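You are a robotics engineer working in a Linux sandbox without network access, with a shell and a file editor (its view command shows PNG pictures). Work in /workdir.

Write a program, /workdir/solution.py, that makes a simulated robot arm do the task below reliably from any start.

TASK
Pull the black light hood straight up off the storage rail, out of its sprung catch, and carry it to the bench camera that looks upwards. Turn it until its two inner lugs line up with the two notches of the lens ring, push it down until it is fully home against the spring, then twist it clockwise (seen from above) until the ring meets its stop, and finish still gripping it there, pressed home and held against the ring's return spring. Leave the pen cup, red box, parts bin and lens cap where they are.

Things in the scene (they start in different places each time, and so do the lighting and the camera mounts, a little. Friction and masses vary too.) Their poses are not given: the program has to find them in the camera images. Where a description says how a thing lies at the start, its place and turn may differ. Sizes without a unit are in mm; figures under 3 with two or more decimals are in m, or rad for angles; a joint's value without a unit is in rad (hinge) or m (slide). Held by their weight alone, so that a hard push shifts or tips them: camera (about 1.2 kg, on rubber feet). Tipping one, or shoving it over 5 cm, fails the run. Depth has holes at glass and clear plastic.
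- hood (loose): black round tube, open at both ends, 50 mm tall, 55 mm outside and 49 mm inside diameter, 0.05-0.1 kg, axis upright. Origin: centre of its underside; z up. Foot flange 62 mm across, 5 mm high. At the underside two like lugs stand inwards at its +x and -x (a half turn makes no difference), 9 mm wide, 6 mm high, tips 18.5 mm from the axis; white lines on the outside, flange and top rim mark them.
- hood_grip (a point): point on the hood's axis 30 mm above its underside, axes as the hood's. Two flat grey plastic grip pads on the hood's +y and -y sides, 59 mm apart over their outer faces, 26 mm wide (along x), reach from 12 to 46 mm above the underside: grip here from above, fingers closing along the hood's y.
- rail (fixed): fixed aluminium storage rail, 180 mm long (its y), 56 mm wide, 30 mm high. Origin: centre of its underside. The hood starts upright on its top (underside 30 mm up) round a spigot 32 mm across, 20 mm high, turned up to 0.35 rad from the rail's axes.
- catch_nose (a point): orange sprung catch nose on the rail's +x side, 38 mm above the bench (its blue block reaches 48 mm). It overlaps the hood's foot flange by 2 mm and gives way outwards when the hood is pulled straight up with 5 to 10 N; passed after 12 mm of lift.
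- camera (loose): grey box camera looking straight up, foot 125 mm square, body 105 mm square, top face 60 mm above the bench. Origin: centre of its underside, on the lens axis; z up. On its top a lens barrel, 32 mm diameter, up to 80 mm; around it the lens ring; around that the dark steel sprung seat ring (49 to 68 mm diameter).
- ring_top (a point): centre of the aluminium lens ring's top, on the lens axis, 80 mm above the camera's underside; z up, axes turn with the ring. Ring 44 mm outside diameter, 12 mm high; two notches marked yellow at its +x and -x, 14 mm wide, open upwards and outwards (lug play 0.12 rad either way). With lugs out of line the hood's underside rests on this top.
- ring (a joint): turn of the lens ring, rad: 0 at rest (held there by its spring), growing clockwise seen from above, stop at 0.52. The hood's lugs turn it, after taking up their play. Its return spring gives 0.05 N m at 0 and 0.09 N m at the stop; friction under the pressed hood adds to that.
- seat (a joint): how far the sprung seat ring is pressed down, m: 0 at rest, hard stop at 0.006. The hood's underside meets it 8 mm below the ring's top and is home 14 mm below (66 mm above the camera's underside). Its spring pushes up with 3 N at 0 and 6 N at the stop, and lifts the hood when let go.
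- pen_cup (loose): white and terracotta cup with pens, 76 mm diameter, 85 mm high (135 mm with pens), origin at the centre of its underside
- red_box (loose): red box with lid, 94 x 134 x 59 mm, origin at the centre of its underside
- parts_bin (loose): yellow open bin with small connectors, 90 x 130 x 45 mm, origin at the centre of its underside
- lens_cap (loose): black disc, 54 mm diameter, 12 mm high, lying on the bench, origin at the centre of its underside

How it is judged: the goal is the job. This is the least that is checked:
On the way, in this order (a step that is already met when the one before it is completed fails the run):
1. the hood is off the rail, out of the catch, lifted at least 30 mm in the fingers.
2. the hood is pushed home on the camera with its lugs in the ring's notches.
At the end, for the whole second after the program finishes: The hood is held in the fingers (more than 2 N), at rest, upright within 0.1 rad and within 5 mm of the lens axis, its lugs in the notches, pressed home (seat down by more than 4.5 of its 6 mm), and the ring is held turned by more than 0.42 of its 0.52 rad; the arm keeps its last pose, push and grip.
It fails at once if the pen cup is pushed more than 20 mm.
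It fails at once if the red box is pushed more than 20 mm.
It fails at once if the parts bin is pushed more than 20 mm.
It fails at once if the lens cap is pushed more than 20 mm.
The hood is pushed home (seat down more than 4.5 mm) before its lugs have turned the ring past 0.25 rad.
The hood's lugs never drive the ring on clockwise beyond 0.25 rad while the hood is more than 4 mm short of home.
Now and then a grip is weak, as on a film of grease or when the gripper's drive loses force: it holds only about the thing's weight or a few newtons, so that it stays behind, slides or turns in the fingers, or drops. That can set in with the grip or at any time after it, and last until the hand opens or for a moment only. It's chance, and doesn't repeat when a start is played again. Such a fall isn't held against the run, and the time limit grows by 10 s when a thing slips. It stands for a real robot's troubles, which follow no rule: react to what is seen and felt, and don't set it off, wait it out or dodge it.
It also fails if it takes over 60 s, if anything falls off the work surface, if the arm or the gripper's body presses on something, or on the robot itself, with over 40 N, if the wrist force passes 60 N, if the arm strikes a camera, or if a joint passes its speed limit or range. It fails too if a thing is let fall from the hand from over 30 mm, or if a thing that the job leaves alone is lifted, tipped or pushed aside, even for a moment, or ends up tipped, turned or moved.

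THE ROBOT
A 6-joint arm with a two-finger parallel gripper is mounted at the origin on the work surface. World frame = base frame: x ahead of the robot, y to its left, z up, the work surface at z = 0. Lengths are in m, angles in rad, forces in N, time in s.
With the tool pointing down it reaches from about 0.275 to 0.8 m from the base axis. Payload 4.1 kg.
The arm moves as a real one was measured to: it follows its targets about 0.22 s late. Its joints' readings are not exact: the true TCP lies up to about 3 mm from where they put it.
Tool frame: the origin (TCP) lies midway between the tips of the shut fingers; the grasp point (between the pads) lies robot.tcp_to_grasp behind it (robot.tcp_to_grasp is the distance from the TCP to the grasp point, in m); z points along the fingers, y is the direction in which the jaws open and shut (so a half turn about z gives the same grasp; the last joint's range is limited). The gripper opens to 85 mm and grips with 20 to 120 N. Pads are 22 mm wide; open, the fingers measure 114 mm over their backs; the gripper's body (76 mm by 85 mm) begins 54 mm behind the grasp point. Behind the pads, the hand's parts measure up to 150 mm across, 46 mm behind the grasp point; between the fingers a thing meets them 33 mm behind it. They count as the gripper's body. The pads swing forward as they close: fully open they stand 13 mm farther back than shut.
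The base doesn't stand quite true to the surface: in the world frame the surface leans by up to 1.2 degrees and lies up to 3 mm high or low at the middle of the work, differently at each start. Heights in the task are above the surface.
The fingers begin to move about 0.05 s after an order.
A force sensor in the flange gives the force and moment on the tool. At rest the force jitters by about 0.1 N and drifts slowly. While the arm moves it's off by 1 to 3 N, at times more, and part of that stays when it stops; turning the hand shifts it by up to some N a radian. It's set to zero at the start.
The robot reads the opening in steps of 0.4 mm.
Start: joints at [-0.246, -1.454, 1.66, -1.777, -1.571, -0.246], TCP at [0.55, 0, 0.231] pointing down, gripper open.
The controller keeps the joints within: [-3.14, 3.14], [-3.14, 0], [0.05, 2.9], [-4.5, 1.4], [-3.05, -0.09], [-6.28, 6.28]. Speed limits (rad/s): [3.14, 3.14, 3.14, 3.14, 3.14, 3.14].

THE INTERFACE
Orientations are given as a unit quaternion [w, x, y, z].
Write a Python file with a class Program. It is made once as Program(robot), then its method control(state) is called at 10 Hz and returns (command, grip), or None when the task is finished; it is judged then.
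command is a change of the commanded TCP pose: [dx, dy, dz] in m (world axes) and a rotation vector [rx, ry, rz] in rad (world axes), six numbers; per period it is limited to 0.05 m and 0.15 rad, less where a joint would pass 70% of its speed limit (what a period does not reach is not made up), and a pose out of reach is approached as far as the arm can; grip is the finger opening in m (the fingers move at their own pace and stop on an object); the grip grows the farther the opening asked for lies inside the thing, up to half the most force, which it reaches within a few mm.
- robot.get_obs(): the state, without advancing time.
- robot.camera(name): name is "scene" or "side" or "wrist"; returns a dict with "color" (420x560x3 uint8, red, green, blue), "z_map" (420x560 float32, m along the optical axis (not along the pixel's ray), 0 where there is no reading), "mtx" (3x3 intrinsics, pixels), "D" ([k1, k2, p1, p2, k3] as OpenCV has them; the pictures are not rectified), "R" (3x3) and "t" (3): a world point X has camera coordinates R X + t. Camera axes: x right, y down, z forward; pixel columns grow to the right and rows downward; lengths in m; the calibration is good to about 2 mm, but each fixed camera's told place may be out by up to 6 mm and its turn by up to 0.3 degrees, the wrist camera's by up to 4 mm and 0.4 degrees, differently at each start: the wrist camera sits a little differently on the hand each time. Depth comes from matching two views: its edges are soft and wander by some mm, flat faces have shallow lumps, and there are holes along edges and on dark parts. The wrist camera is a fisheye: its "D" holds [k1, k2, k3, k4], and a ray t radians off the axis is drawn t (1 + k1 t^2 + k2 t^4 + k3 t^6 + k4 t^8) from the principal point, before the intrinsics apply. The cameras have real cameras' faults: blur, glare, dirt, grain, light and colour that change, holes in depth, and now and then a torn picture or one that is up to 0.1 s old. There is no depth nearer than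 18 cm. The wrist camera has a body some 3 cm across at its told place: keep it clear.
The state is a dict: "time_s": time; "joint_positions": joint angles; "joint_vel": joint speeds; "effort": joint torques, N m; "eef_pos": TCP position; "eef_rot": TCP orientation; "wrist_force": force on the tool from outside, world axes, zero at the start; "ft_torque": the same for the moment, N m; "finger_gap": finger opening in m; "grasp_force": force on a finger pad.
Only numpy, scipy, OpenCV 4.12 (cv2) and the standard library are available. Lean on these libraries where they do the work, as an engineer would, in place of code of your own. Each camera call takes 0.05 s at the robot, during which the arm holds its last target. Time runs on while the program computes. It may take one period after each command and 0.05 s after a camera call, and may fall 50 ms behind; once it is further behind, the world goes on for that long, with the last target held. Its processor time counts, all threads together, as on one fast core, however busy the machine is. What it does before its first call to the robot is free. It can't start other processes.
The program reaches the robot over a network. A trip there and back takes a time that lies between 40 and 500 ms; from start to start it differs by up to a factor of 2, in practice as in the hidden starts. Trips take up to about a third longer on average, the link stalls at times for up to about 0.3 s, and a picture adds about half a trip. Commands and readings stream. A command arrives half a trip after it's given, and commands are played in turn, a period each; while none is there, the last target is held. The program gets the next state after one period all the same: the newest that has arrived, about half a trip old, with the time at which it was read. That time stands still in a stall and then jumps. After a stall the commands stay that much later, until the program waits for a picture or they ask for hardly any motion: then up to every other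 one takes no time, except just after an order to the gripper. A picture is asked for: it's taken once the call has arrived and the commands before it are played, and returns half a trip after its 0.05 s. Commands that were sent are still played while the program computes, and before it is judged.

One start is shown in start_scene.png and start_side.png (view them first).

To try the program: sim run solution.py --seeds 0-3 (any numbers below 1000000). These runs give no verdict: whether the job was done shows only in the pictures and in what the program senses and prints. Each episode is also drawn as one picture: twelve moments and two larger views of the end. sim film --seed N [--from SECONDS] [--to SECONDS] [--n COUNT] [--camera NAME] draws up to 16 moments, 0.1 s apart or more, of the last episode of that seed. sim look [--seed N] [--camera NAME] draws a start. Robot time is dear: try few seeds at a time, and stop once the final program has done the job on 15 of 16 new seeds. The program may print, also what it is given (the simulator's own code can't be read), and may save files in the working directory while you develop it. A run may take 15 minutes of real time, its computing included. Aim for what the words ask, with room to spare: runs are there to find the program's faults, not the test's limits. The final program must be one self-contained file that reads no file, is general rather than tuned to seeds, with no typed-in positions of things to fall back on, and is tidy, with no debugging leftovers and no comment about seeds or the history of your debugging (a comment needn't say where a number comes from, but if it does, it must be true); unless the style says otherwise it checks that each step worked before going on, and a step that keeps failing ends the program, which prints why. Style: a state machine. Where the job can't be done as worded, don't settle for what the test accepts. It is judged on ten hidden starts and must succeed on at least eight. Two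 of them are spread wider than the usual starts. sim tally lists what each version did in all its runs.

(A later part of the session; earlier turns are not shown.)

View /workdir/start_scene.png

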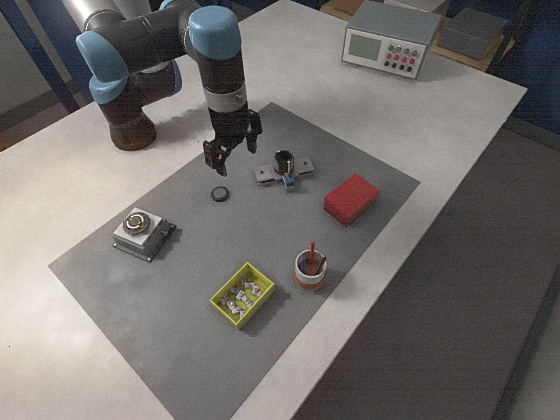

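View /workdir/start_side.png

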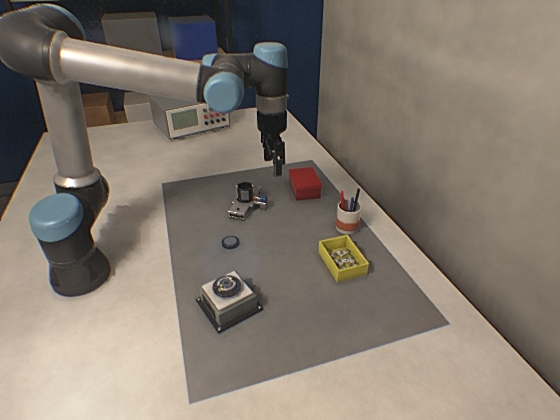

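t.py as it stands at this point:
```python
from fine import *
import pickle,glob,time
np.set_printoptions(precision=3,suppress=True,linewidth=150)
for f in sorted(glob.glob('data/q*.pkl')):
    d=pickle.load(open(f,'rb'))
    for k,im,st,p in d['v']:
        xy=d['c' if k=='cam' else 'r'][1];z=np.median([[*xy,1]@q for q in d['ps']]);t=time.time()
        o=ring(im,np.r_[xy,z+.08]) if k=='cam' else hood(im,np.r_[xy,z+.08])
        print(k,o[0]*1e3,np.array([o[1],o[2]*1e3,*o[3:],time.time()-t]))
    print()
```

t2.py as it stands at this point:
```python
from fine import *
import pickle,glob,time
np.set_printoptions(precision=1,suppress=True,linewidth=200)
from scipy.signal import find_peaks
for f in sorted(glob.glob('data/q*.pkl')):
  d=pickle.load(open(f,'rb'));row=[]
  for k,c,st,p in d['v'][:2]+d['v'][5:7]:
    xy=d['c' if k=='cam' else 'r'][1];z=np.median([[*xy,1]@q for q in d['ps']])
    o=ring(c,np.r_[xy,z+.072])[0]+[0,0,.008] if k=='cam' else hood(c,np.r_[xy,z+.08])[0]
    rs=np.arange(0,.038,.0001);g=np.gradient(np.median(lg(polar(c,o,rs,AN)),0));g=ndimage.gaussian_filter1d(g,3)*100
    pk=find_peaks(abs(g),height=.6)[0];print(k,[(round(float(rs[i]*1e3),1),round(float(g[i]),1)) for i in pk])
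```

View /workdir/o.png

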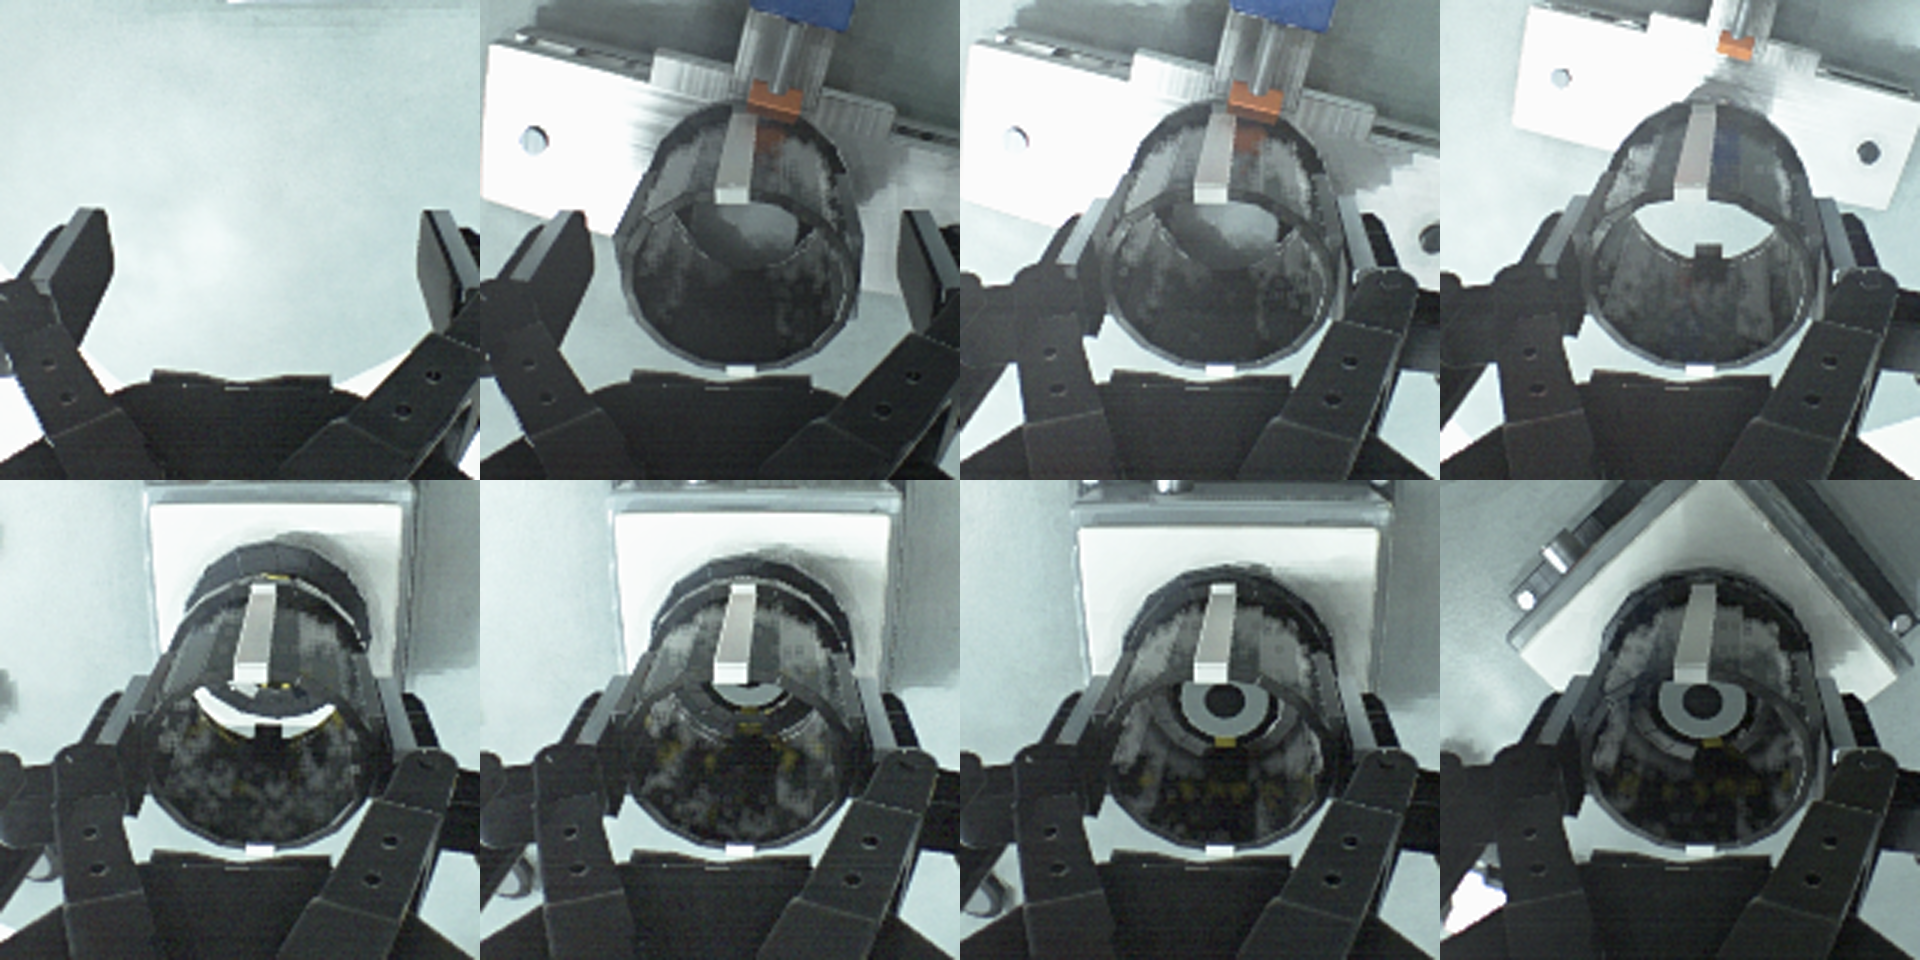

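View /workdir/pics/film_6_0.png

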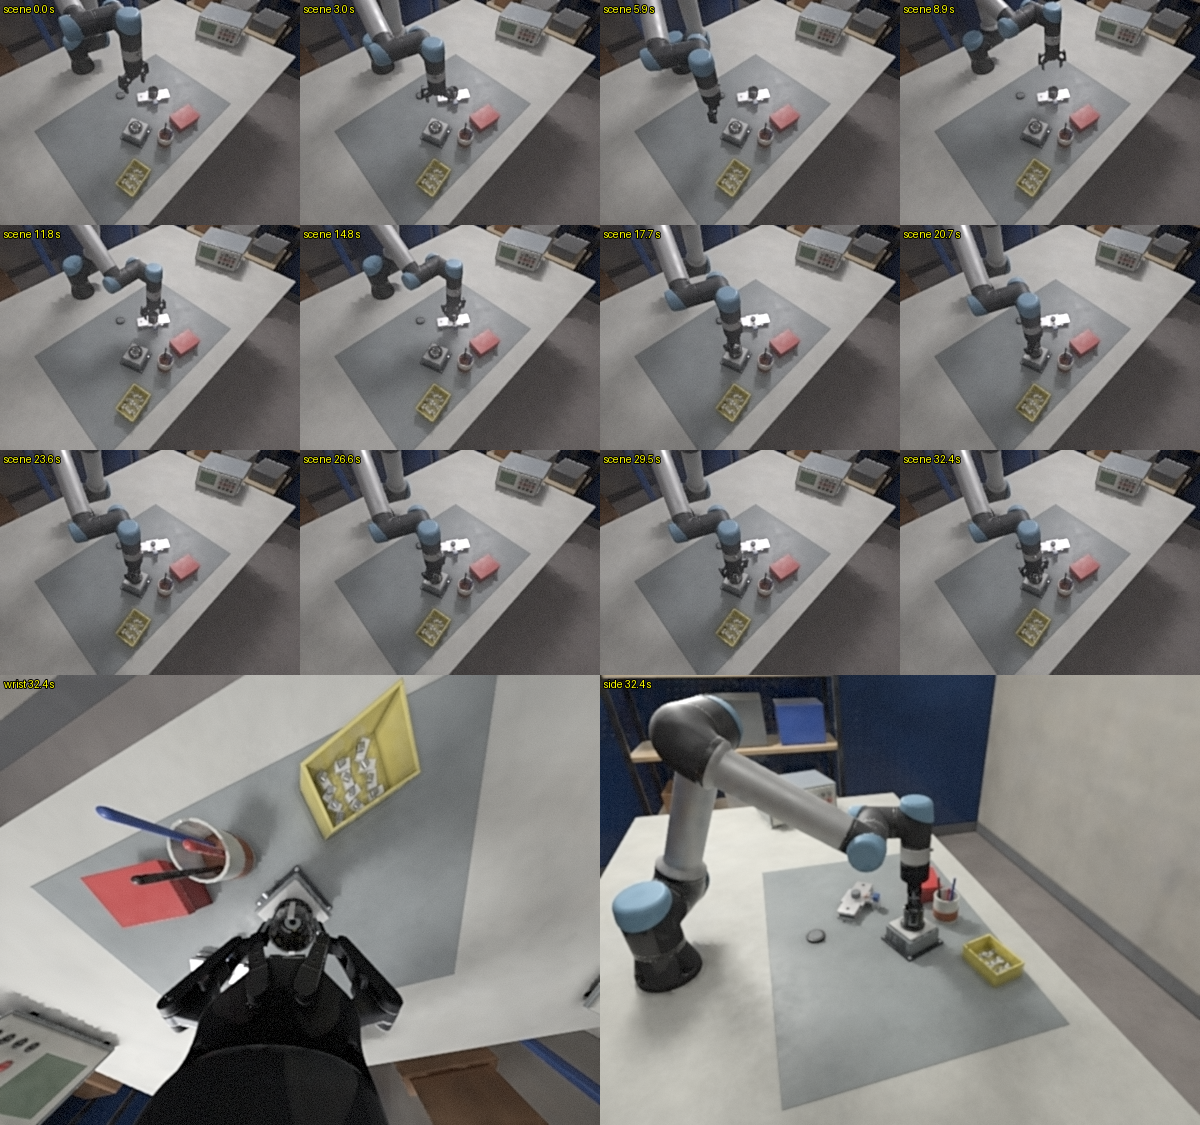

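```bash
cd /workdir; cat > solution.py <<'E'
"""Take the light hood off its rail and bayonet it on to the bench camera.

A state machine. Each state is a generator: it yields one arm command per period and
returns the next state.

    survey -> locate_ring -> locate_hood -> grasp -> lift -> carry -> insert -> twist -> verify

    search    finds a hood that was left behind or has dropped        (then locate_hood)
    set_down  stands a hood that sits askew in the hand on the bench  (then locate_hood)
    regrip    takes a fresh grip on a hood that is on the camera      (then insert)

Positions are in the bench frame: the world frame, tilted and raised so that z = 0 is the
measured surface. The hand frame has its origin at the TCP, z up and x towards the wrist
camera; the hand's yaw is the turn of that frame about the bench's z.
"""
from collections import Counter, namedtuple

import cv2
import numpy as np
from scipy import ndimage, optimize
from scipy.spatial.transform import Rotation

PERIOD = 0.1
UP = np.array([0.0, 0.0, 1.0])
POINT_DOWN = Rotation.from_euler("x", np.pi)

# The parts (m, rad).
HOOD_HEIGHT = 0.050
GRIP_HEIGHT = 0.030
MARK_RADIUS = 0.026
BORE_RADIUS = 0.0245
RAIL_TOP = 0.030
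SPIGOT_TOP = 0.050
RING_TOP = 0.080
SEAT_TOP = 0.072
HOME = 0.066
PEN_TOP = 0.135
RING_STOP = 0.52
LUG_PLAY = 0.12

# Round edges seen from above: radius, height over the top face, +1 if brighter outside.
RING_EDGES = ((0.0060, 0, 1), (0.0127, 0, -1), (0.0164, 0, 1), (0.0222, 0, -1),
              (0.0342, SEAT_TOP - RING_TOP, 1))
HOOD_EDGES = ((0.0244, 0, -1), (0.0273, 0, 1))

# Handling (m, N, N m).
OPEN, SHUT = 0.085, 0.040
LOOK_HEIGHT = 0.150
CARRY_HEIGHT = 0.105
BUMP_FORCE = 15.0
HOME_FORCE = 15.0
STOP_TORQUE = 0.12
ARM_STIFFNESS = 12e3
PRESS_LEAD = 0.0019
TWIST_LEAD = 0.035
INSERT_OFFSETS = ((0, 0), (0.0018, 0), (-0.0018, 0), (0, 0.0018), (0, -0.0018))
MAX_FAILURES = 4

# Height map: cell size, corner and shape. Close-ups are resampled to PIXEL.
CELL = 0.004
MAP_CORNER = np.array([0.10, -0.66])
MAP_SHAPE = (210, 330)
MAP_CEILING = 0.15
PIXEL = 0.0005
DEGREES = np.radians(np.arange(360))

Pose = namedtuple("Pose", "pos yaw")


class GiveUp(Exception):
    """The job can't be finished; the message says why."""


def turn(yaw):
    return Rotation.from_euler("z", yaw)


def nearest_half_turn(yaw, to):
    """Of the angles yaw + k pi, the one nearest to `to`."""
    return to + (yaw - to + np.pi / 2) % np.pi - np.pi / 2


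def at_height(pos, z):
    return np.array([pos[0], pos[1], z])


def square_grid(half, step):
    axis = np.arange(-half, half + 1) * step
    return np.meshgrid(axis, axis, indexing="ij")


def peak(score):
    return np.array(np.unravel_index(score.argmax(), score.shape))


class View:
    """One picture, with its camera's pose in the frame in which it is to be read."""

    def __init__(self, shot, fisheye):
        self.color = shot["color"].astype(np.float32)
        self.depth, self.mtx = shot["z_map"], shot["mtx"]
        self.dist = np.asarray(shot["D"], float)
        self.R, self.t = shot["R"], shot["t"]
        self.fisheye = fisheye

    def in_frame(self, rotation, origin):
        self.R, self.t = self.R @ rotation.as_matrix(), self.R @ origin + self.t
        return self

    @property
    def eye(self):
        return -self.R.T @ self.t

    def cloud(self):
        """The points that have depth, and their colours."""
        v, u = np.nonzero(self.depth)
        undistort = cv2.fisheye.undistortPoints if self.fisheye else cv2.undistortPoints
        rays = undistort(np.c_[u, v].astype(float)[:, None], self.mtx, self.dist)[:, 0]
        points = np.c_[rays, np.ones(len(rays))] * self.depth[v, u, None]
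        keep = np.abs(rays).max(1) < 2
        return (points[keep] - self.t) @ self.R, self.color[v, u][keep]

    def sample(self, centre, x, y):
        """Fisheye colours at a level grid of offsets (x, y) from a point."""
        points = centre + np.stack([x, y, 0 * x], -1).reshape(1, -1, 3)
        uv = cv2.fisheye.projectPoints(points @ self.R.T + self.t, np.zeros(3), np.zeros(3),
                                       self.mtx, self.dist)[0]
        uv = uv.reshape(*x.shape, 2).astype(np.float32)
        return cv2.remap(self.color, uv, None, cv2.INTER_CUBIC).clip(0)

    def polar(self, centre, radii, angles):
        r, a = np.meshgrid(radii, angles)
        return self.sample(centre, r * np.cos(a), r * np.sin(a))


def log_grey(color):
    return np.log(color.mean(-1) + 10)


# ---------------------------------------------------------------- the bench, from depth

def fit_surface(points):
    """(a, b, c) of the plane z = a x + b y + c on which most of the work area lies."""
    x, y, z = points.T
    points = points[(x > 0.25) & (x < 0.8) & (abs(y) < 0.4) & (abs(z) < 0.035)][::3]
    if len(points) < 500:
        return None
    design = np.c_[points[:, :2], np.ones(len(points))]
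    inliers = np.ones(len(points), bool)
    for tolerance in (0.010, 0.005, 0.003, 0.003):
        plane = np.linalg.lstsq(design[inliers], points[inliers, 2], rcond=None)[0]
        inliers = abs(points[:, 2] - design @ plane) < tolerance
    return plane


class HeightMap:
    """Heights over the bench (NaN where unseen), each view measured from its own plane."""

    def __init__(self, views):
        self.height = np.full(MAP_SHAPE, np.nan, np.float32)
        self.red = np.zeros(MAP_SHAPE, bool)
        self.planes = []
        for view in views:
            points, colors = view.cloud()
            plane = fit_surface(points)
            if plane is None:
                continue
            self.planes.append(plane)
            height = points[:, 2] - points[:, :2] @ plane[:2] - plane[2]
            cells = np.floor((points[:, :2] - MAP_CORNER) / CELL).astype(int)
            keep = ((cells >= 0) & (cells < MAP_SHAPE)).all(1)
            keep &= (height > -0.01) & (height < MAP_CEILING)
            np.fmax.at(self.height, tuple(cells[keep].T), height[keep].astype(np.float32))
            keep &= colors[:, 0] > 1.5 * colors[:, 1:].max(1) + 5
            self.red[tuple(cells[keep].T)] = True
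        self.xy = MAP_CORNER + (np.moveaxis(np.indices(MAP_SHAPE), 0, -1) + 0.5) * CELL

    def distance_to(self, pos):
        return np.linalg.norm(self.xy - pos[:2], axis=-1)

    def match(self, model, yaws):
        """Best pose of a height model among things that aren't red, and its RMS misfit."""
        seen = np.isfinite(self.height).astype(np.float32)
        height = np.nan_to_num(self.height).clip(0, 0.1) * ~self.red
        out_of_reach = abs(self.distance_to(np.zeros(2)) - 0.55) > 0.27
        gx, gy = square_grid(27, CELL)

        def correlate(image, kernel):
            return cv2.filter2D(image, -1, kernel.astype(np.float32),
                                borderType=cv2.BORDER_CONSTANT)

        fits = []
        for yaw in yaws:
            c, s = np.cos(yaw), np.sin(yaw)
            shape, weight = model(gx * c + gy * s, gy * c - gx * s)
            weight = weight / weight.sum()
            unseen_cost = 0.025 ** 2
            cost = (correlate(height ** 2, weight) - 2 * correlate(height, weight * shape)
                    + correlate(seen, weight * (shape ** 2 - unseen_cost)) + unseen_cost)
            cost[out_of_reach] = np.inf
            cell = tuple(peak(-cost))
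            fits.append((np.sqrt(abs(cost[cell])), Pose(at_height(self.xy[cell], 0), yaw)))
        return min(fits, key=lambda fit: fit[0])

    def clear_height(self, start, end):
        """How high the hood's underside has to be carried from start to end."""
        line = np.linspace(start[:2], end[:2], 12)
        near = np.min([self.distance_to(p) for p in line], 0) < 0.075
        tall = np.count_nonzero(near & (self.height > 0.095)) > 3
        return PEN_TOP + 0.025 if tall else CARRY_HEIGHT

    def free_spot(self, near):
        """The nearest place on the bench with room for the hood and the open hand."""
        taken = ndimage.binary_opening(self.height > 0.007, np.ones((2, 2)))
        taken |= ~ndimage.binary_closing(np.isfinite(self.height), iterations=3)
        room = ndimage.distance_transform_edt(~taken) * CELL
        usable = (room > 0.085) & (abs(self.distance_to(np.zeros(2)) - 0.54) < 0.16)
        if not usable.any():
            raise GiveUp("no free place on the bench to stand the hood")
        cell = peak(np.where(usable, -self.distance_to(near), -np.inf))
        return at_height(self.xy[tuple(cell)], 0)

    def new_thing(self, before):
        """Top centre of a hood-sized thing that wasn't in the earlier map, or None."""
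        old = ndimage.maximum_filter(np.nan_to_num(before.height), 5)
        risen = (np.nan_to_num(self.height) - old > 0.018) & (self.height > 0.035)
        risen &= self.distance_to(np.zeros(2)) > 0.25
        disc = np.hypot(*square_grid(9, CELL)) < 0.034
        count = cv2.filter2D(risen.astype(np.float32), -1, disc.astype(np.float32))
        if count.max() < 25:
            return None
        cells = risen & (self.distance_to(self.xy[tuple(peak(count))]) < 0.045)
        centre = cv2.minEnclosingCircle(self.xy[cells].astype(np.float32))[0]
        return at_height(centre, np.percentile(self.height[cells], 75))


def camera_model(x, y):
    """Heights of the bench camera, and how much each counts in a match."""
    r, side = np.hypot(x, y), np.maximum(abs(x), abs(y))
    shape = np.select([r < 0.022, r < 0.034, side < 0.054], [RING_TOP, SEAT_TOP, 0.060])
    weight = np.select([r < 0.034, side < 0.050, (side > 0.068) & (side < 0.080)], [3, 1, 1])
    return shape, weight


def rail_model(x, y):
    """Heights of the rail with its catch and the hood, and how much each counts."""
    r = np.hypot(x, y)
    catch = (x > 0.03) & (x < 0.07) & (abs(y) < 0.012)
    bar = (abs(x) < 0.03) & (abs(y) < 0.09)
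    surround = (abs(x) < 0.045) & (abs(y) < 0.10)
    shape = np.select([r < 0.032, catch, bar], [RAIL_TOP + HOOD_HEIGHT, 0.045, RAIL_TOP])
    weight = np.select([r < 0.022, r < 0.032, catch | surround], [0, 3, 1])
    return shape, weight


# ---------------------------------------------------------------- wrist close-ups

def find_circles(view, guess, edges, reach=0.018):
    """Centre near `guess` that best suits a set of concentric edges, and a 0..1 score."""
    half, slack = int(max(edge[0] for edge in edges) / PIXEL) + 4, int(reach / PIXEL)
    x, y = square_grid(half, PIXEL)
    r = np.hypot(x, y) + 1e-9
    score, total = 0, 0
    for level in {edge[1] for edge in edges}:
        image = log_grey(view.sample(guess + level * UP, *square_grid(half + slack, PIXEL)))
        gx, gy = np.gradient(cv2.GaussianBlur(image, (0, 0), 1.0))
        norm = np.hypot(gx, gy) + 0.06
        weight = sum(sign * np.exp(-0.5 * ((r - radius) / 0.0006) ** 2)
                     for radius, z, sign in edges if z == level)
        total += abs(weight).sum()
        for slope, radial in ((gx, x / r), (gy, y / r)):
            kernel = (weight * radial).astype(np.float32)
            score = score + cv2.matchTemplate(slope / norm, kernel, cv2.TM_CCORR)
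    return guess + at_height((peak(score) - slack) * PIXEL, 0), score.max() / total


def refine_circles(view, centre, edges, angles):
    """Sub-pixel centre of concentric edges, and the share of edge points that agree."""
    steps = np.linspace(-0.002, 0.002, 41)
    design, found = [], []
    for radius, level, sign in edges:
        rays = view.polar(centre + level * UP, radius + steps, angles).mean(-1)
        slope = sign * ndimage.gaussian_filter1d(rays, 3, axis=1, order=1, mode="nearest")
        found.append(steps[slope.argmax(1)])
        design.append(np.c_[np.cos(angles), np.sin(angles), np.full(len(angles), radius / 0.03)])
    design, found = np.vstack(design), np.hstack(found)
    fit = optimize.least_squares(lambda p: design @ p - found, np.zeros(3),
                                 loss="cauchy", f_scale=0.0003, x_scale=0.001)
    return centre + at_height(fit.x, 0), np.mean(abs(fit.fun) < 0.0007)


def measure_ring(view, guess):
    """Pose of the lens ring's top seen from straight above (yaw: its notches), or None."""
    centre, score = find_circles(view, guess, RING_EDGES)
    centre, agree = refine_circles(view, centre, RING_EDGES, DEGREES[::4])
    color = view.polar(centre - 0.002 * UP, np.arange(0.013, 0.021, PIXEL), DEGREES)
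    yellow = (color[..., :2].min(-1) - color[..., 2]) / (color.mean(-1) + 20)
    yellow = (yellow - np.median(yellow) - 0.1).clip(0).mean(1)
    axis = yellow @ np.exp(2j * DEGREES)
    if score < 0.25 or agree < 0.65 or yellow.max() < 0.05 or abs(axis) < 0.85 * yellow.sum():
        return None
    return Pose(centre, np.angle(axis) / 2)


def measure_hood(view, guess):
    """Pose of the hood's top seen from straight above (yaw: its white marks), or None."""
    centre, score = find_circles(view, guess, HOOD_EDGES)
    rim = np.arange(0.0248, 0.0266, 0.0004)
    bright = log_grey(view.polar(centre, rim, DEGREES)).mean(1)
    bright = (ndimage.gaussian_filter1d(bright, 3, mode="wrap")
              - ndimage.median_filter(bright, 45, mode="wrap"))
    pairs = ndimage.maximum_filter1d(bright, 5, mode="wrap").reshape(2, 180).min(0)
    best = ndimage.gaussian_filter1d(pairs, 2, mode="wrap").argmax()
    # The rim is a plain circle only between the marks and the grip pads.
    plain = np.add.outer([-58, 12, 122, 192], np.arange(0, 47, 2)).ravel()
    centre, agree = refine_circles(view, centre, HOOD_EDGES, np.radians(best + plain))
    if score < 0.15 or agree < 0.65 or pairs[best] < 0.25:
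        return None
    yaws = []
    angles = np.radians(best + np.arange(-16, 16.1, 0.5))
    for side in (0, np.pi):
        level = view.polar(centre, rim, angles + side).mean((1, 2))
        mark = (level - (level.max() + np.percentile(level, 25)) / 2).clip(0)
        yaws.append(np.average(angles, weights=mark + 1e-9))
    return Pose(centre, np.mean(yaws))


def measure_held_hood(view, rim):
    """Hand-frame pose of the hood's top, expected near `rim`, from its two marks, or None.

    Uses the middle of the mark far from the camera and the inner end of the near one;
    their known distance gives the range. A hood tipped in the fingers reads as shifted in x.
    """
    step = 0.00025
    x, y = np.meshgrid(np.arange(-0.040, 0.048, step), np.arange(-0.014, 0.014, step),
                       indexing="ij")
    image = ndimage.uniform_filter(log_grey(view.sample(rim, x, y)), (7, 15))
    flank = np.maximum(np.roll(image, 23, 1), np.roll(image, -23, 1))
    stripe = np.where(abs(y) < 0.007, image - flank, 0).clip(0)

    ending = np.roll(stripe, -6, 0) - np.roll(stripe, 6, 0)
    points = []
    for score, where in ((stripe, x < 0), (ending, x > 0.008)):
        score = ndimage.gaussian_filter(score, 1.5) * where
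        if score.max() < 0.2:
            return None
        blobs = ndimage.label(score > 0.6 * score.max())[0]
        weight = (score - 0.6 * score.max()) * (blobs == blobs[tuple(peak(score))])
        points.append(rim + [np.average(x, weights=weight), np.average(y, weights=weight), 0])

    far, near = points
    scale = (MARK_RADIUS + BORE_RADIUS) / np.linalg.norm(near - far)
    far, near = view.eye + scale * (np.array(points) - view.eye)
    along = (near - far) / np.linalg.norm(near - far)
    return Pose(far + MARK_RADIUS * along, np.arctan2(along[1], along[0]))


# ---------------------------------------------------------------- the arm

class Arm:
    """Motions and readings in the bench frame. Motions are generators of commands."""

    def __init__(self, state):
        self.tilt, self.origin = Rotation.identity(), np.zeros(3)
        self.opening = OPEN
        self.read(state)
        self.adopt_measured_pose()

    def read(self, state):
        self.state = state
        to_bench = self.tilt.inv()
        self.pos = to_bench.apply(state["eef_pos"] - self.origin)
        tool = Rotation.from_quat(np.roll(state["eef_rot"], -1))
        self.rot = to_bench * tool * POINT_DOWN.inv()
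        self.force = to_bench.apply(state["wrist_force"])
        self.torque = to_bench.apply(state["ft_torque"])[2]

    def adopt_measured_pose(self):
        self.goal_pos, self.goal_rot = self.pos.copy(), self.rot

    def set_bench(self, tilt, origin):
        """Change the bench frame; the arm must be at rest."""
        self.tilt, self.origin = tilt, origin
        self.read(self.state)
        self.adopt_measured_pose()

    @property
    def yaw(self):
        return self.rot.as_euler("ZYX")[0]

    @property
    def goal_yaw(self):
        return self.goal_rot.as_euler("ZYX")[0]

    @property
    def holding(self):
        """Whether something as wide as the hood is between the fingers."""
        return 0.052 < self.state["finger_gap"] < 0.068

    @property
    def gripping(self):
        """Whether the fingers press firmly and squarely on the hood's pads."""
        return 0.0565 < self.state["finger_gap"] < 0.061 and self.state["grasp_force"] > 20

    def step(self, shift=(0, 0, 0), spin=(0, 0, 0)):
        self.goal_pos = self.goal_pos + shift
        self.goal_rot = Rotation.from_rotvec(spin) * self.goal_rot
        return np.r_[self.tilt.apply(shift), self.tilt.apply(spin)]

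    def wait(self, periods):
        for _ in range(periods):
            yield self.step()

    def mean_force(self, periods=3):
        readings = []
        for _ in range(periods):
            yield self.step()
            readings.append(self.force)
        return np.mean(readings, 0)

    def move(self, pos, yaw, speed=0.35, alarm=None):
        """Smooth straight move. Stops and returns False as soon as alarm() holds."""
        shift = pos - self.goal_pos
        spin = (turn(yaw) * self.goal_rot.inv()).as_rotvec()
        duration = 1.5 * max(np.linalg.norm(shift) / speed, np.linalg.norm(spin) / 1.2)
        u = np.linspace(0, 1, max(2, int(np.ceil(duration / PERIOD))) + 1)
        for share in np.diff(u * u * (3 - 2 * u)):
            if alarm and alarm():
                return False
            yield self.step(shift * share, spin * share)
        return True

    def settle(self, tolerance=0.0005, alarm=None):
        """Wait until the arm has arrived. Returns False as soon as alarm() holds."""
        for _ in range(3):
            for _ in range(18):
                if alarm and alarm():
                    return False
                angle = (self.goal_rot * self.rot.inv()).magnitude()
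                if np.linalg.norm(self.goal_pos - self.pos) < tolerance and angle < 10 * tolerance:
                    return True
                yield self.step()
            # Motion that the controller clips is not made up, so ask for the rest again.
            pos, yaw = self.goal_pos, self.goal_yaw
            self.adopt_measured_pose()
            yield from self.move(pos, yaw, 0.1)
        raise GiveUp("the arm does not get to where it is sent")

    def go(self, pos, yaw, speed=0.35, alarm=None, tolerance=0.0005):
        return ((yield from self.move(pos, yaw, speed, alarm))
                and (yield from self.settle(tolerance, alarm)))

    def rise_to(self, z):
        if self.goal_pos[2] < z:
            yield from self.move(at_height(self.goal_pos, z), self.goal_yaw, 0.25)

    def back_off(self):
        """Take back the motion that is still under way."""
        yield self.step(np.clip(self.pos - self.goal_pos, -0.025, 0.025))

    def bump_alarm(self):
        zero = self.force
        return lambda: np.linalg.norm(self.force - zero) > BUMP_FORCE

    def fingers(self, opening):
        """Order an opening and wait until the fingers have got there or stopped on a thing."""
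        self.opening = opening
        for period in range(15):
            yield self.step()
            arrived = abs(self.state["finger_gap"] - opening) < 0.004
            if period > 2 and (arrived or (opening == SHUT and self.gripping)):
                return

    def give_way(self, zero):
        """Small level step that relieves a sideways load."""
        side = at_height(self.force - zero, 0)
        load = np.linalg.norm(side)
        return side / max(load, 1e-6) * np.clip((load - 3.0) * 1.5e-5, 0, 0.0001)

    def press(self, zero, limit, floor):
        """Go down until the upward force passes limit; False if the floor comes first.

        The target never leads the measured height by more than PRESS_LEAD, which bounds
        the force whatever the link's delay.
        """
        for _ in range(150):
            if self.force[2] - zero[2] > limit:
                return True
            if self.pos[2] < floor or not self.holding:
                break
            drop = np.clip(self.goal_pos[2] - self.pos[2] + PRESS_LEAD, 0, 0.0007)
            yield self.step(self.give_way(zero) - drop * UP)
        return False

    def hold_force(self, zero):
        """Small step that keeps the push at HOME_FORCE and the sideways load low."""
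        excess = self.force[2] - zero[2] - HOME_FORCE
        return self.give_way(zero) + UP * np.clip(0.12 * excess / ARM_STIFFNESS, -5e-5, 2e-4)


# ---------------------------------------------------------------- the job

class Program:
    def __init__(self, robot):
        self.robot = robot
        self.arm = None
        self.commands = self.run()
        self.failures = Counter()
        self.tcp_height = GRIP_HEIGHT - robot.tcp_to_grasp  # TCP over the hood's underside
        self.map = None
        self.mount = None           # wrist camera's R and t in the hand frame, as told
        self.mount_error = None     # by how much its close-ups are off, in the hand frame
        self.ring = None
        self.hood = None            # pose of the hood's top while it stands somewhere
        self.true_grip = None       # how the hood looks when it sits in the hand as planned
        self.rise = 0.0             # how much higher than that it sits now
        self.zero = None            # force reading just before the hood touches the camera
        self.home_z = None          # TCP height with the hood pressed home
        self.stop_torque = None     # torque reading above which the ring is at its stop

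    def control(self, state):
        if self.arm is None:
            self.arm = Arm(state)
        self.arm.read(state)
        command = next(self.commands, None)
        return None if command is None else (command, self.arm.opening)

    def run(self):
        state = self.survey
        try:
            while state:
                state = yield from state()
            print("Done: the hood is held home with the ring at its stop.")
        except GiveUp as reason:
            print(f"Giving up in {state.__name__}: {reason}.")

    def failed(self, why, then):
        """Count a failed step and name the state that deals with it."""
        self.failures[why] += 1
        if self.failures[why] > MAX_FAILURES:
            raise GiveUp(f"{why}, {self.failures[why]} times")
        print(f"{self.arm.state['time_s']:.1f} s: {why}; next: {then.__name__}")
        return then

    # ------------------------------------------------------------ sensing

    def picture(self, name):
        view = View(self.robot.camera(name), fisheye=name == "wrist")
        return view.in_frame(self.arm.tilt, self.arm.origin)

    def all_pictures(self):
        return [self.picture(name) for name in ("scene", "side", "wrist")]

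    def look_down_on(self, top, yaw, measure):
        """Bring the wrist camera straight above a point and measure the thing there."""
        rotation, shift = self.mount
        pos = top - turn(yaw).apply(-rotation.T @ shift)
        pos[2] = max(LOOK_HEIGHT, top[2] + LOOK_HEIGHT - RING_TOP)
        yield from self.arm.rise_to(pos[2] - 0.01)
        yield from self.arm.go(pos, yaw, tolerance=0.001)
        for _ in range(2):
            found = measure(self.picture("wrist"), top)
            if found:
                return found
            yield self.arm.step()
        return None

    def see_held_hood(self):
        view = self.picture("wrist")
        view.R, view.t = self.mount
        rim = (HOOD_HEIGHT - self.tcp_height) * UP + self.mount_error
        return measure_held_hood(view, rim)

    def sits_true(self):
        """Whether the hood is square between the fingers; if so, notes how high it sits."""
        for _ in range(2):
            seen = self.see_held_hood()
            if seen:
                shift = seen.pos - self.true_grip.pos
                if (abs(shift[0]) < 0.0025 and -0.012 < shift[2] < 0.007
                        and abs(seen.yaw - self.true_grip.yaw) < 0.07):
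                    self.rise = shift[2]
                    return True
            yield self.arm.step()
        return False

    def tcp_z(self, underside):
        """TCP height that puts the held hood's underside at a given height."""
        return underside + self.tcp_height - self.rise

    def pressing(self):
        """Whether the grip bears clearly more than the seat's spring alone can give."""
        return self.arm.gripping and self.arm.force[2] - self.zero[2] > 7.5

    # ------------------------------------------------------------ states

    def survey(self):
        """Measure the bench's plane, and roughly where the camera and the hood are."""
        arm = self.arm
        yield arm.step()
        views = self.all_pictures()
        self.map = HeightMap(views)
        camera_misfit, camera = self.map.match(camera_model, np.arange(8) * np.pi / 16)
        rail_misfit, rail = self.map.match(rail_model, np.arange(32) * np.pi / 16)
        if len(self.map.planes) < 2 or camera_misfit > 0.02 or rail_misfit > 0.025:
            return self.failed("the camera or the rail was not found", self.survey)
        self.ring = Pose(at_height(camera.pos, RING_TOP), 0.0)
        self.hood = Pose(at_height(rail.pos, RAIL_TOP + HOOD_HEIGHT),
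                         nearest_half_turn(rail.yaw, 0))
        # The hood is about to leave, so the map keeps only what is under it.
        under = self.map.distance_to(rail.pos) < 0.042
        self.map.height[under] = np.fmin(self.map.height[under], SPIGOT_TOP)

        wrist = views[-1].in_frame(arm.rot, arm.pos)
        self.mount = wrist.R, wrist.t
        planes = np.array(self.map.planes)
        slope = planes[:, :2].mean(0)
        middle = (camera.pos[:2] + rail.pos[:2]) / 2
        level = np.median(planes @ [*middle, 1]) - slope @ middle
        arm.set_bench(Rotation.from_rotvec([slope[1], -slope[0], 0]), level * UP)
        return self.locate_ring

    def locate_ring(self):
        """Measure the ring at two yaws of the hand, which also shows the mount's error."""
        why = "the lens ring was not seen clearly"
        side = 1 if self.hood.yaw > 0 else -1
        yaws = side * (np.array([-0.75, 0.75]) + 0.25 * self.failures[why])
        seen = []
        for yaw in yaws:
            found = yield from self.look_down_on(self.ring.pos, yaw, measure_ring)
            if not found:
                return self.failed(why, self.locate_ring)
            seen.append(found)
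        design = np.vstack([np.c_[np.eye(2), turn(yaw).as_matrix()[:2, :2]] for yaw in yaws])
        centre, error = np.linalg.solve(design, np.r_[seen[0].pos[:2], seen[1].pos[:2]]).reshape(2, 2)
        notches = [seen[0].yaw, nearest_half_turn(seen[1].yaw, seen[0].yaw)]
        if np.linalg.norm(error) > 0.009 or np.ptp(notches) > 0.08:
            return self.failed(why, self.locate_ring)
        self.ring = Pose(at_height(centre, RING_TOP), np.mean(notches))
        self.mount_error = at_height(error, 0)
        return self.locate_hood

    def locate_hood(self):
        """Measure the standing hood from straight above."""
        why = "no upright hood was seen"
        yaw = self.hood.yaw + 0.4 * (self.failures[why] % 3)
        yaw = nearest_half_turn(yaw, 0)
        found = yield from self.look_down_on(self.hood.pos, yaw, measure_hood)
        if not found:
            return self.failed(why, self.search if self.true_grip else self.locate_hood)
        self.hood = Pose(found.pos - turn(yaw).apply(self.mount_error),
                         nearest_half_turn(found.yaw, yaw / 2))
        return self.grasp

    def grasp(self):
        """Lower the open fingers round the hood and close them on its pads."""
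        arm, (top, yaw) = self.arm, self.hood
        grip_pos = top + (self.tcp_height - HOOD_HEIGHT) * UP
        above = at_height(top, max(top[2] + 0.015, self.map.clear_height(arm.goal_pos, top)))
        yield from arm.move(above, yaw, 0.25)
        yield from arm.settle(0.008)
        if not (yield from arm.go(grip_pos, yaw, 0.1, arm.bump_alarm(), tolerance=0.001)):
            yield from arm.back_off()
            return self.failed("the fingers met something on the way down", self.locate_hood)
        yield from arm.fingers(SHUT)
        if not arm.gripping:
            yield from arm.fingers(OPEN)
            return self.failed("the fingers got no firm grip on the pads", self.locate_hood)
        self.rise = 0.0
        if self.true_grip is None:
            self.true_grip = self.see_held_hood() or self.see_held_hood()
        if self.true_grip is None:
            yield from arm.fingers(OPEN)
            return self.failed("the hood's marks were not seen in the hand", self.locate_hood)
        return self.lift

    def lift(self):
        """Pull the hood straight up, slowly until it has passed the catch."""
        arm = self.arm
        zero, start, yaw = arm.force, arm.goal_pos, arm.goal_yaw
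        clear = max(self.map.clear_height(start, self.ring.pos),
                    self.hood.pos[2] - HOOD_HEIGHT + 0.035)

        def trouble():
            return not arm.holding or np.linalg.norm(arm.force - zero) > 2 * BUMP_FORCE

        if not ((yield from arm.move(start + 0.018 * UP, yaw, 0.04, trouble))
                and (yield from arm.go(at_height(start, self.tcp_z(clear)), yaw, 0.15, trouble,
                                       tolerance=0.01))):
            if arm.holding:
                yield from arm.go(start, yaw, 0.1, tolerance=0.003)
            return self.failed("the hood stayed behind", self.search)
        if not (yield from self.sits_true()):
            return self.failed("the hood shifted in the fingers", self.set_down)
        return self.carry

    def carry(self):
        """Bring the hood just above the ring, lugs over the notches."""
        arm = self.arm
        yaw = nearest_half_turn(self.ring.yaw, np.clip(arm.goal_yaw, -0.3, 0.9))
        self.ring = Pose(self.ring.pos, yaw)
        tries = self.failures["the hood did not enter the ring"]
        target = self.ring.pos + turn(yaw).apply([*INSERT_OFFSETS[tries], 0])
        bumped = arm.bump_alarm()

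        def trouble():
            return not arm.holding or bumped()

        yield from arm.rise_to(self.tcp_z(CARRY_HEIGHT - 0.005))
        if not (yield from arm.go(at_height(target, arm.goal_pos[2]), yaw, 0.25, trouble,
                                  tolerance=0.004)):
            yield from arm.back_off()
            return self.failed("the hood was lost or knocked on the way", self.set_down)
        if not (yield from self.sits_true()):
            return self.failed("the hood shifted in the fingers", self.set_down)
        if not (yield from arm.go(at_height(target, self.tcp_z(RING_TOP + 0.005)), yaw, 0.06,
                                  trouble)):
            yield from arm.back_off()
            return self.failed("the hood was lost or knocked on the way", self.set_down)
        self.zero = yield from arm.mean_force()
        return self.insert

    def insert(self):
        """Push the hood through the seat's spring on to its hard stop."""
        arm = self.arm
        home = self.tcp_z(HOME)
        stopped = yield from arm.press(self.zero, 10.0, home - 0.006)
        if not stopped:
            if arm.holding:
                return self.failed("the hood slid in the fingers when pushed", self.regrip)
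            return self.failed("the hood was lost over the camera", self.search)
        if arm.pos[2] > home + 0.007:
            yield from arm.back_off()
            return self.failed("the hood did not enter the ring", self.carry)
        for _ in range(5):
            yield arm.step(arm.hold_force(self.zero))
        square = yield from self.sits_true()
        yield arm.step()
        self.home_z = arm.pos[2]
        if not (square and self.pressing() and abs(self.home_z - self.tcp_z(HOME)) < 0.006):
            return self.failed("the hood is not firmly home", self.regrip)
        return self.twist

    def twist(self):
        """Turn clockwise, pressing all the while, until the torque shows the ring's stop."""
        arm = self.arm
        running = []
        for _ in range(80):
            turned, ordered = self.ring.yaw - arm.yaw, self.ring.yaw - arm.goal_yaw
            if not self.pressing() or arm.pos[2] < self.home_z - 0.002:
                yield arm.step(spin=UP * np.clip(ordered - turned + 0.05, 0, 0.14))
                return self.failed("the grip gave way in the twist", self.regrip)
            if 2 * LUG_PLAY < turned < RING_STOP or (turned >= RING_STOP and not running):
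                running.append(arm.torque)
            elif turned >= RING_STOP:
                self.stop_torque = np.median(running) + STOP_TORQUE
                if arm.torque > self.stop_torque:
                    return self.verify
            if turned > RING_STOP + 2 * LUG_PLAY + 0.05:
                break
            # Brisk as far as the stop can't be met, then with a lead that bounds the torque.
            allowed = max(RING_STOP + 0.03, turned + TWIST_LEAD)
            yield arm.step(arm.hold_force(self.zero), -UP * np.clip(allowed - ordered, 0, 0.05))
        return self.failed("the ring's stop was not felt", self.regrip)

    def verify(self):
        """Check by sight and by feel that the hood is home and the ring is at its stop."""
        arm = self.arm
        rise = self.rise
        yield from arm.wait(2)
        square = yield from self.sits_true()
        yield from arm.wait(2)
        if not (square and self.rise < rise + 0.003 and self.pressing()
                and arm.torque > self.stop_torque - STOP_TORQUE / 2):
            return self.failed("the hood is not held at the stop", self.regrip)
        return None

    def regrip(self):
        """Unwind, let the seat lift the hood, and grip it afresh where it stands."""
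        arm, yaw = self.arm, self.ring.yaw
        yield from arm.move(arm.goal_pos, yaw)
        yield from arm.wait(2)
        yield from arm.fingers(OPEN)
        self.rise = 0.0
        yield from arm.go(at_height(arm.goal_pos, self.tcp_z(SEAT_TOP)), yaw, 0.05)
        self.zero = yield from arm.mean_force()
        yield from arm.fingers(SHUT)
        if not arm.holding:
            return self.failed("the hood was lost over the camera", self.search)
        if not arm.gripping:
            return self.failed("the fingers got no firm grip on the pads", self.regrip)
        if not (yield from self.sits_true()) or self.rise > 0.005:
            return self.failed("the hood does not stand on the seat", self.search)
        return self.insert

    def set_down(self):
        """Stand the hood on a free part of the bench, to grip it again squarely."""
        arm, yaw = self.arm, self.arm.goal_yaw
        spot = self.map.free_spot(arm.goal_pos)
        self.rise = 0.0

        def lost():
            return not arm.holding

        yield from arm.rise_to(self.tcp_z(self.map.clear_height(arm.goal_pos, spot) + 0.01))
        if not ((yield from arm.move(at_height(spot, arm.goal_pos[2]), yaw, 0.25, lost))
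                and (yield from arm.go(at_height(spot, self.tcp_z(0.035)), yaw, 0.2, lost,
                                       tolerance=0.004))):
            return self.search
        zero = yield from arm.mean_force()
        while arm.force[2] - zero[2] < 4 and arm.pos[2] > self.tcp_z(0.001) and arm.holding:
            lead = arm.pos[2] - arm.goal_pos[2]
            yield arm.step(-UP * np.clip(2 * PRESS_LEAD - lead, 0, 0.0015))
        yield from arm.back_off()
        yield from arm.fingers(OPEN)
        self.hood = Pose(at_height(spot, HOOD_HEIGHT), yaw)
        return self.locate_hood

    def search(self):
        """Open the hand, get out of the way and find the hood as the bench's one new thing."""
        arm = self.arm
        yield from arm.fingers(OPEN)
        yield from arm.rise_to(MAP_CEILING + 0.04)
        above = arm.goal_pos - turn(arm.goal_yaw).apply([0.05, 0, 0])
        yield from arm.go(above, arm.goal_yaw, tolerance=0.003)
        top = HeightMap(self.all_pictures()).new_thing(self.map)
        if top is None:
            return self.failed("the hood was not found", self.search)
        self.hood = Pose(top, arm.goal_yaw)
        return self.locate_hood
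E
cat > devtail.py <<'E'

import pickle as _pk, time as _tm, os as _os
np.set_printoptions(precision=2,suppress=True,linewidth=170)
_P=Program
class _R:
    def __init__(s,r,p): s.r=r;s.p=p;s.tcp_to_grasp=r.tcp_to_grasp
    def camera(s,n):
        c=s.r.camera(n);s.p.shots.append((s.p.cur,n,s.p.arm.state['time_s'],c));return c
def _wrap(f):
    def g(view,guess):
        o=f(view,guess);_me.calls.append((f.__name__,view.color.astype('u1'),view.R,view.t,view.mtx,view.dist,guess,_me.cur))
        if f.__name__=='measure_held_hood' and o and _me.true_grip: print('    held',_me.cur,(o.pos-_me.true_grip.pos)*1e3,'%.3f'%(o.yaw-_me.true_grip.yaw))
        else: print('   ',f.__name__,o and (o.pos*1e3,round(float(o.yaw),3)))
        return o
    return g
measure_ring=_wrap(measure_ring);measure_hood=_wrap(measure_hood);measure_held_hood=_wrap(measure_held_hood)
class Program(_P):
    def __init__(s,robot):
        global _me;_me=s
        s.shots=[];s.log=[];s.calls=[];s.cur='';s.seq=[];_P.__init__(s,_R(robot,s))
        for n in 'survey locate_ring locate_hood grasp lift carry insert twist verify regrip set_down search stand_up'.split():
            if hasattr(s,n): setattr(s,n,s.tag(n,getattr(s,n)))
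    def tag(s,n,f):
        def g():
            s.cur=n;s.seq.append('%s@%.1f'%(n,s.arm.state['time_s']))
            r=yield from f()
            a=s.arm
            if n=='locate_ring' and s.mount_error is not None:print('    ring',s.ring.pos*1e3,'err',s.mount_error*1e3)
            if n in('insert','twist','verify'):print('    end',n,'z-home %.1f'%(1e3*(a.pos[2]-s.tcp_z(HOME))),'xy',1e3*(a.pos-s.ring.pos)[:2],'F',a.force-s.zero,'T %.2f'%a.torque,'thr',s.stop_torque and round(s.stop_torque,2),'turn %.3f'%(s.ring.yaw-a.yaw))
            return r
        g.__name__=n;return g
    def control(s,st):
        o=_P.control(s,st);a=s.arm
        s.log.append((s.cur,st['time_s'],a.pos,a.goal_pos,a.yaw,a.goal_yaw,a.force,a.torque,st['grasp_force'],st['finger_gap']))
        if o is None or (st['time_s']>58 and len(s.log)%20==0):
            if not hasattr(s,'fn'):s.fn='data/e%d.pkl'%(_tm.time()*1000%1e9)
            print(' '.join(s.seq),s.fn)
            _pk.dump(dict(log=s.log,calls=s.calls,shots=[x for x in s.shots if x[0] in('survey','search')]),open(s.fn,'wb'))
        return o
E
cat > t.py <<'E'
from solution import *
import pickle,glob,time
np.set_printoptions(precision=2,suppress=True,linewidth=150)
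for f in sorted(glob.glob('data/q*.pkl')):
    d=pickle.load(open(f,'rb'));t=time.time()
    m=HeightMap([View(d[n],n=='wrist') for n in('scene','side','wrist')])
    print(m.match(camera_model, np.arange(8) * np.pi / 16),m.match(rail_model, np.arange(32) * np.pi / 16),time.time()-t, m.free_spot(np.array([.5,0])))
d=pickle.load(open(sorted(glob.glob('data/r*.pkl'))[-1],'rb'))
a=Arm(d['st']);w=View(d['wrist'],1).in_frame(a.rot,a.pos);print(w.eye)
for k,im,st,p in d['v'][2:]:
    v=View(im,1);v.R,v.t=w.R,w.t;o=measure_held_hood(v,np.array([0,0,.0387])+d['b']);print(k,o and (o.pos*1e3,o.yaw))
E
python3 t.py
```

```text
(np.float32(0.00911796), Pose(pos=array([ 0.53, -0.11,  0.  ]), yaw=np.float64(0.7853981633974483))) (np.float32(0.018796744), Pose(pos=array([0.5 , 0.18, 0.  ]), yaw=np.float64(5.890486225480862))) 0.5889995098114014 [0.57 0.05 0.  ]
(np.float32(0.0059584645), Pose(pos=array([ 0.62, -0.07,  0.  ]), yaw=np.float64(0.39269908169872414))) (np.float32(0.019799266), Pose(pos=array([0.51, 0.15, 0.  ]), yaw=np.float64(5.6941366846315))) 0.5817375183105469 [ 0.45 -0.06  0.  ]
(np.float32(0.0095597925), Pose(pos=array([0.51, 0.25, 0.  ]), yaw=np.float64(0.0))) (np.float32(0.015230052), Pose(pos=array([ 0.5 , -0.13,  0.  ]), yaw=np.float64(0.5890486225480862))) 0.6013906002044678 [0.55 0.02 0.  ]
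[ 0.08 -0.01  0.14]
hood None
open (array([-2.56, -0.87, 35.84]), np.float64(0.002039111541940198))
gripped (array([-2.66, -0.82, 35.38]), np.float64(-0.000891111365818323))
lifted (array([-2.16, -0.81, 35.88]), np.float64(0.000807504544024138))
hover (array([-43.31,   5.28,  -4.84]), np.float64(0.07409984512154123))
hover (array([-5.07, -0.3 , 32.82]), np.float64(0.0071966437495397835))
home (array([-2.76, -0.93, 35.27]), np.float64(-0.005103614352267961))
end (array([-2.16, -1.08, 36.03]), np.float64(-0.007764015107730061))
```

```bash
cd /workdir; cat > t2.py <<'E'
from solution import *
import pickle,glob,time
np.set_printoptions(precision=3,suppress=True,linewidth=150)
for f in sorted(glob.glob('data/q*.pkl')):
    d=pickle.load(open(f,'rb'));t=time.time()
    m=HeightMap([View(d[n],n=='wrist') for n in('scene','side','wrist')]);H=m.height.copy()
    for mod,y in((camera_model, np.arange(8) * np.pi / 16),(rail_model, np.arange(32) * np.pi / 16)):
        m.height=H.copy();a=m.match(mod,y);m.height[m.distance_to(a[1].pos)<.1]=0;b=m.match(mod,y);print(a[0],b[0],b[1].pos)
d=pickle.load(open(sorted(glob.glob('data/r*.pkl'))[-1],'rb'))
a=Arm(d['st']);w=View(d['wrist'],1).in_frame(a.rot,a.pos);cols=[]
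for k,im,st,p in d['v'][4:]:
    view=View(im,1);view.R,view.t=w.R,w.t;rim=np.array([0,0,.0387])+d['b']
    step = 0.00025
    x, y = np.meshgrid(np.arange(-0.040, 0.062, step), np.arange(-0.014, 0.014, step),indexing="ij")
    c=view.sample(rim, x, y)
    image = ndimage.uniform_filter(log_grey(c), (7, 15))
    flank = np.maximum(np.roll(image, 23, 1), np.roll(image, -23, 1))
    stripe = np.where(abs(y) < 0.007, image - flank, 0).clip(0)
    cols+=[c.clip(0,255)[::-1,::-1,::-1],np.dstack([stripe[::-1,::-1]*150]*3).clip(0,255)]
cv2.imwrite('o.png',cv2.resize(np.hstack(cols).astype('u1'),None,fx=1.5,fy=1.5))
E
python3 t2.py
```

View /workdir/o.png

```text
0.00911796 0.023812901 [0.498 0.178 0.   ]
0.018796744 0.023774099 [ 0.158 -0.626  0.   ]
0.0059584645 0.023644727 [0.51  0.154 0.   ]
0.019799266 0.02472716 [ 0.102 -0.654  0.   ]
0.0095597925 0.023202881 [ 0.502 -0.126  0.   ]
0.015230052 0.0234558 [ 0.162 -0.582  0.   ]
```

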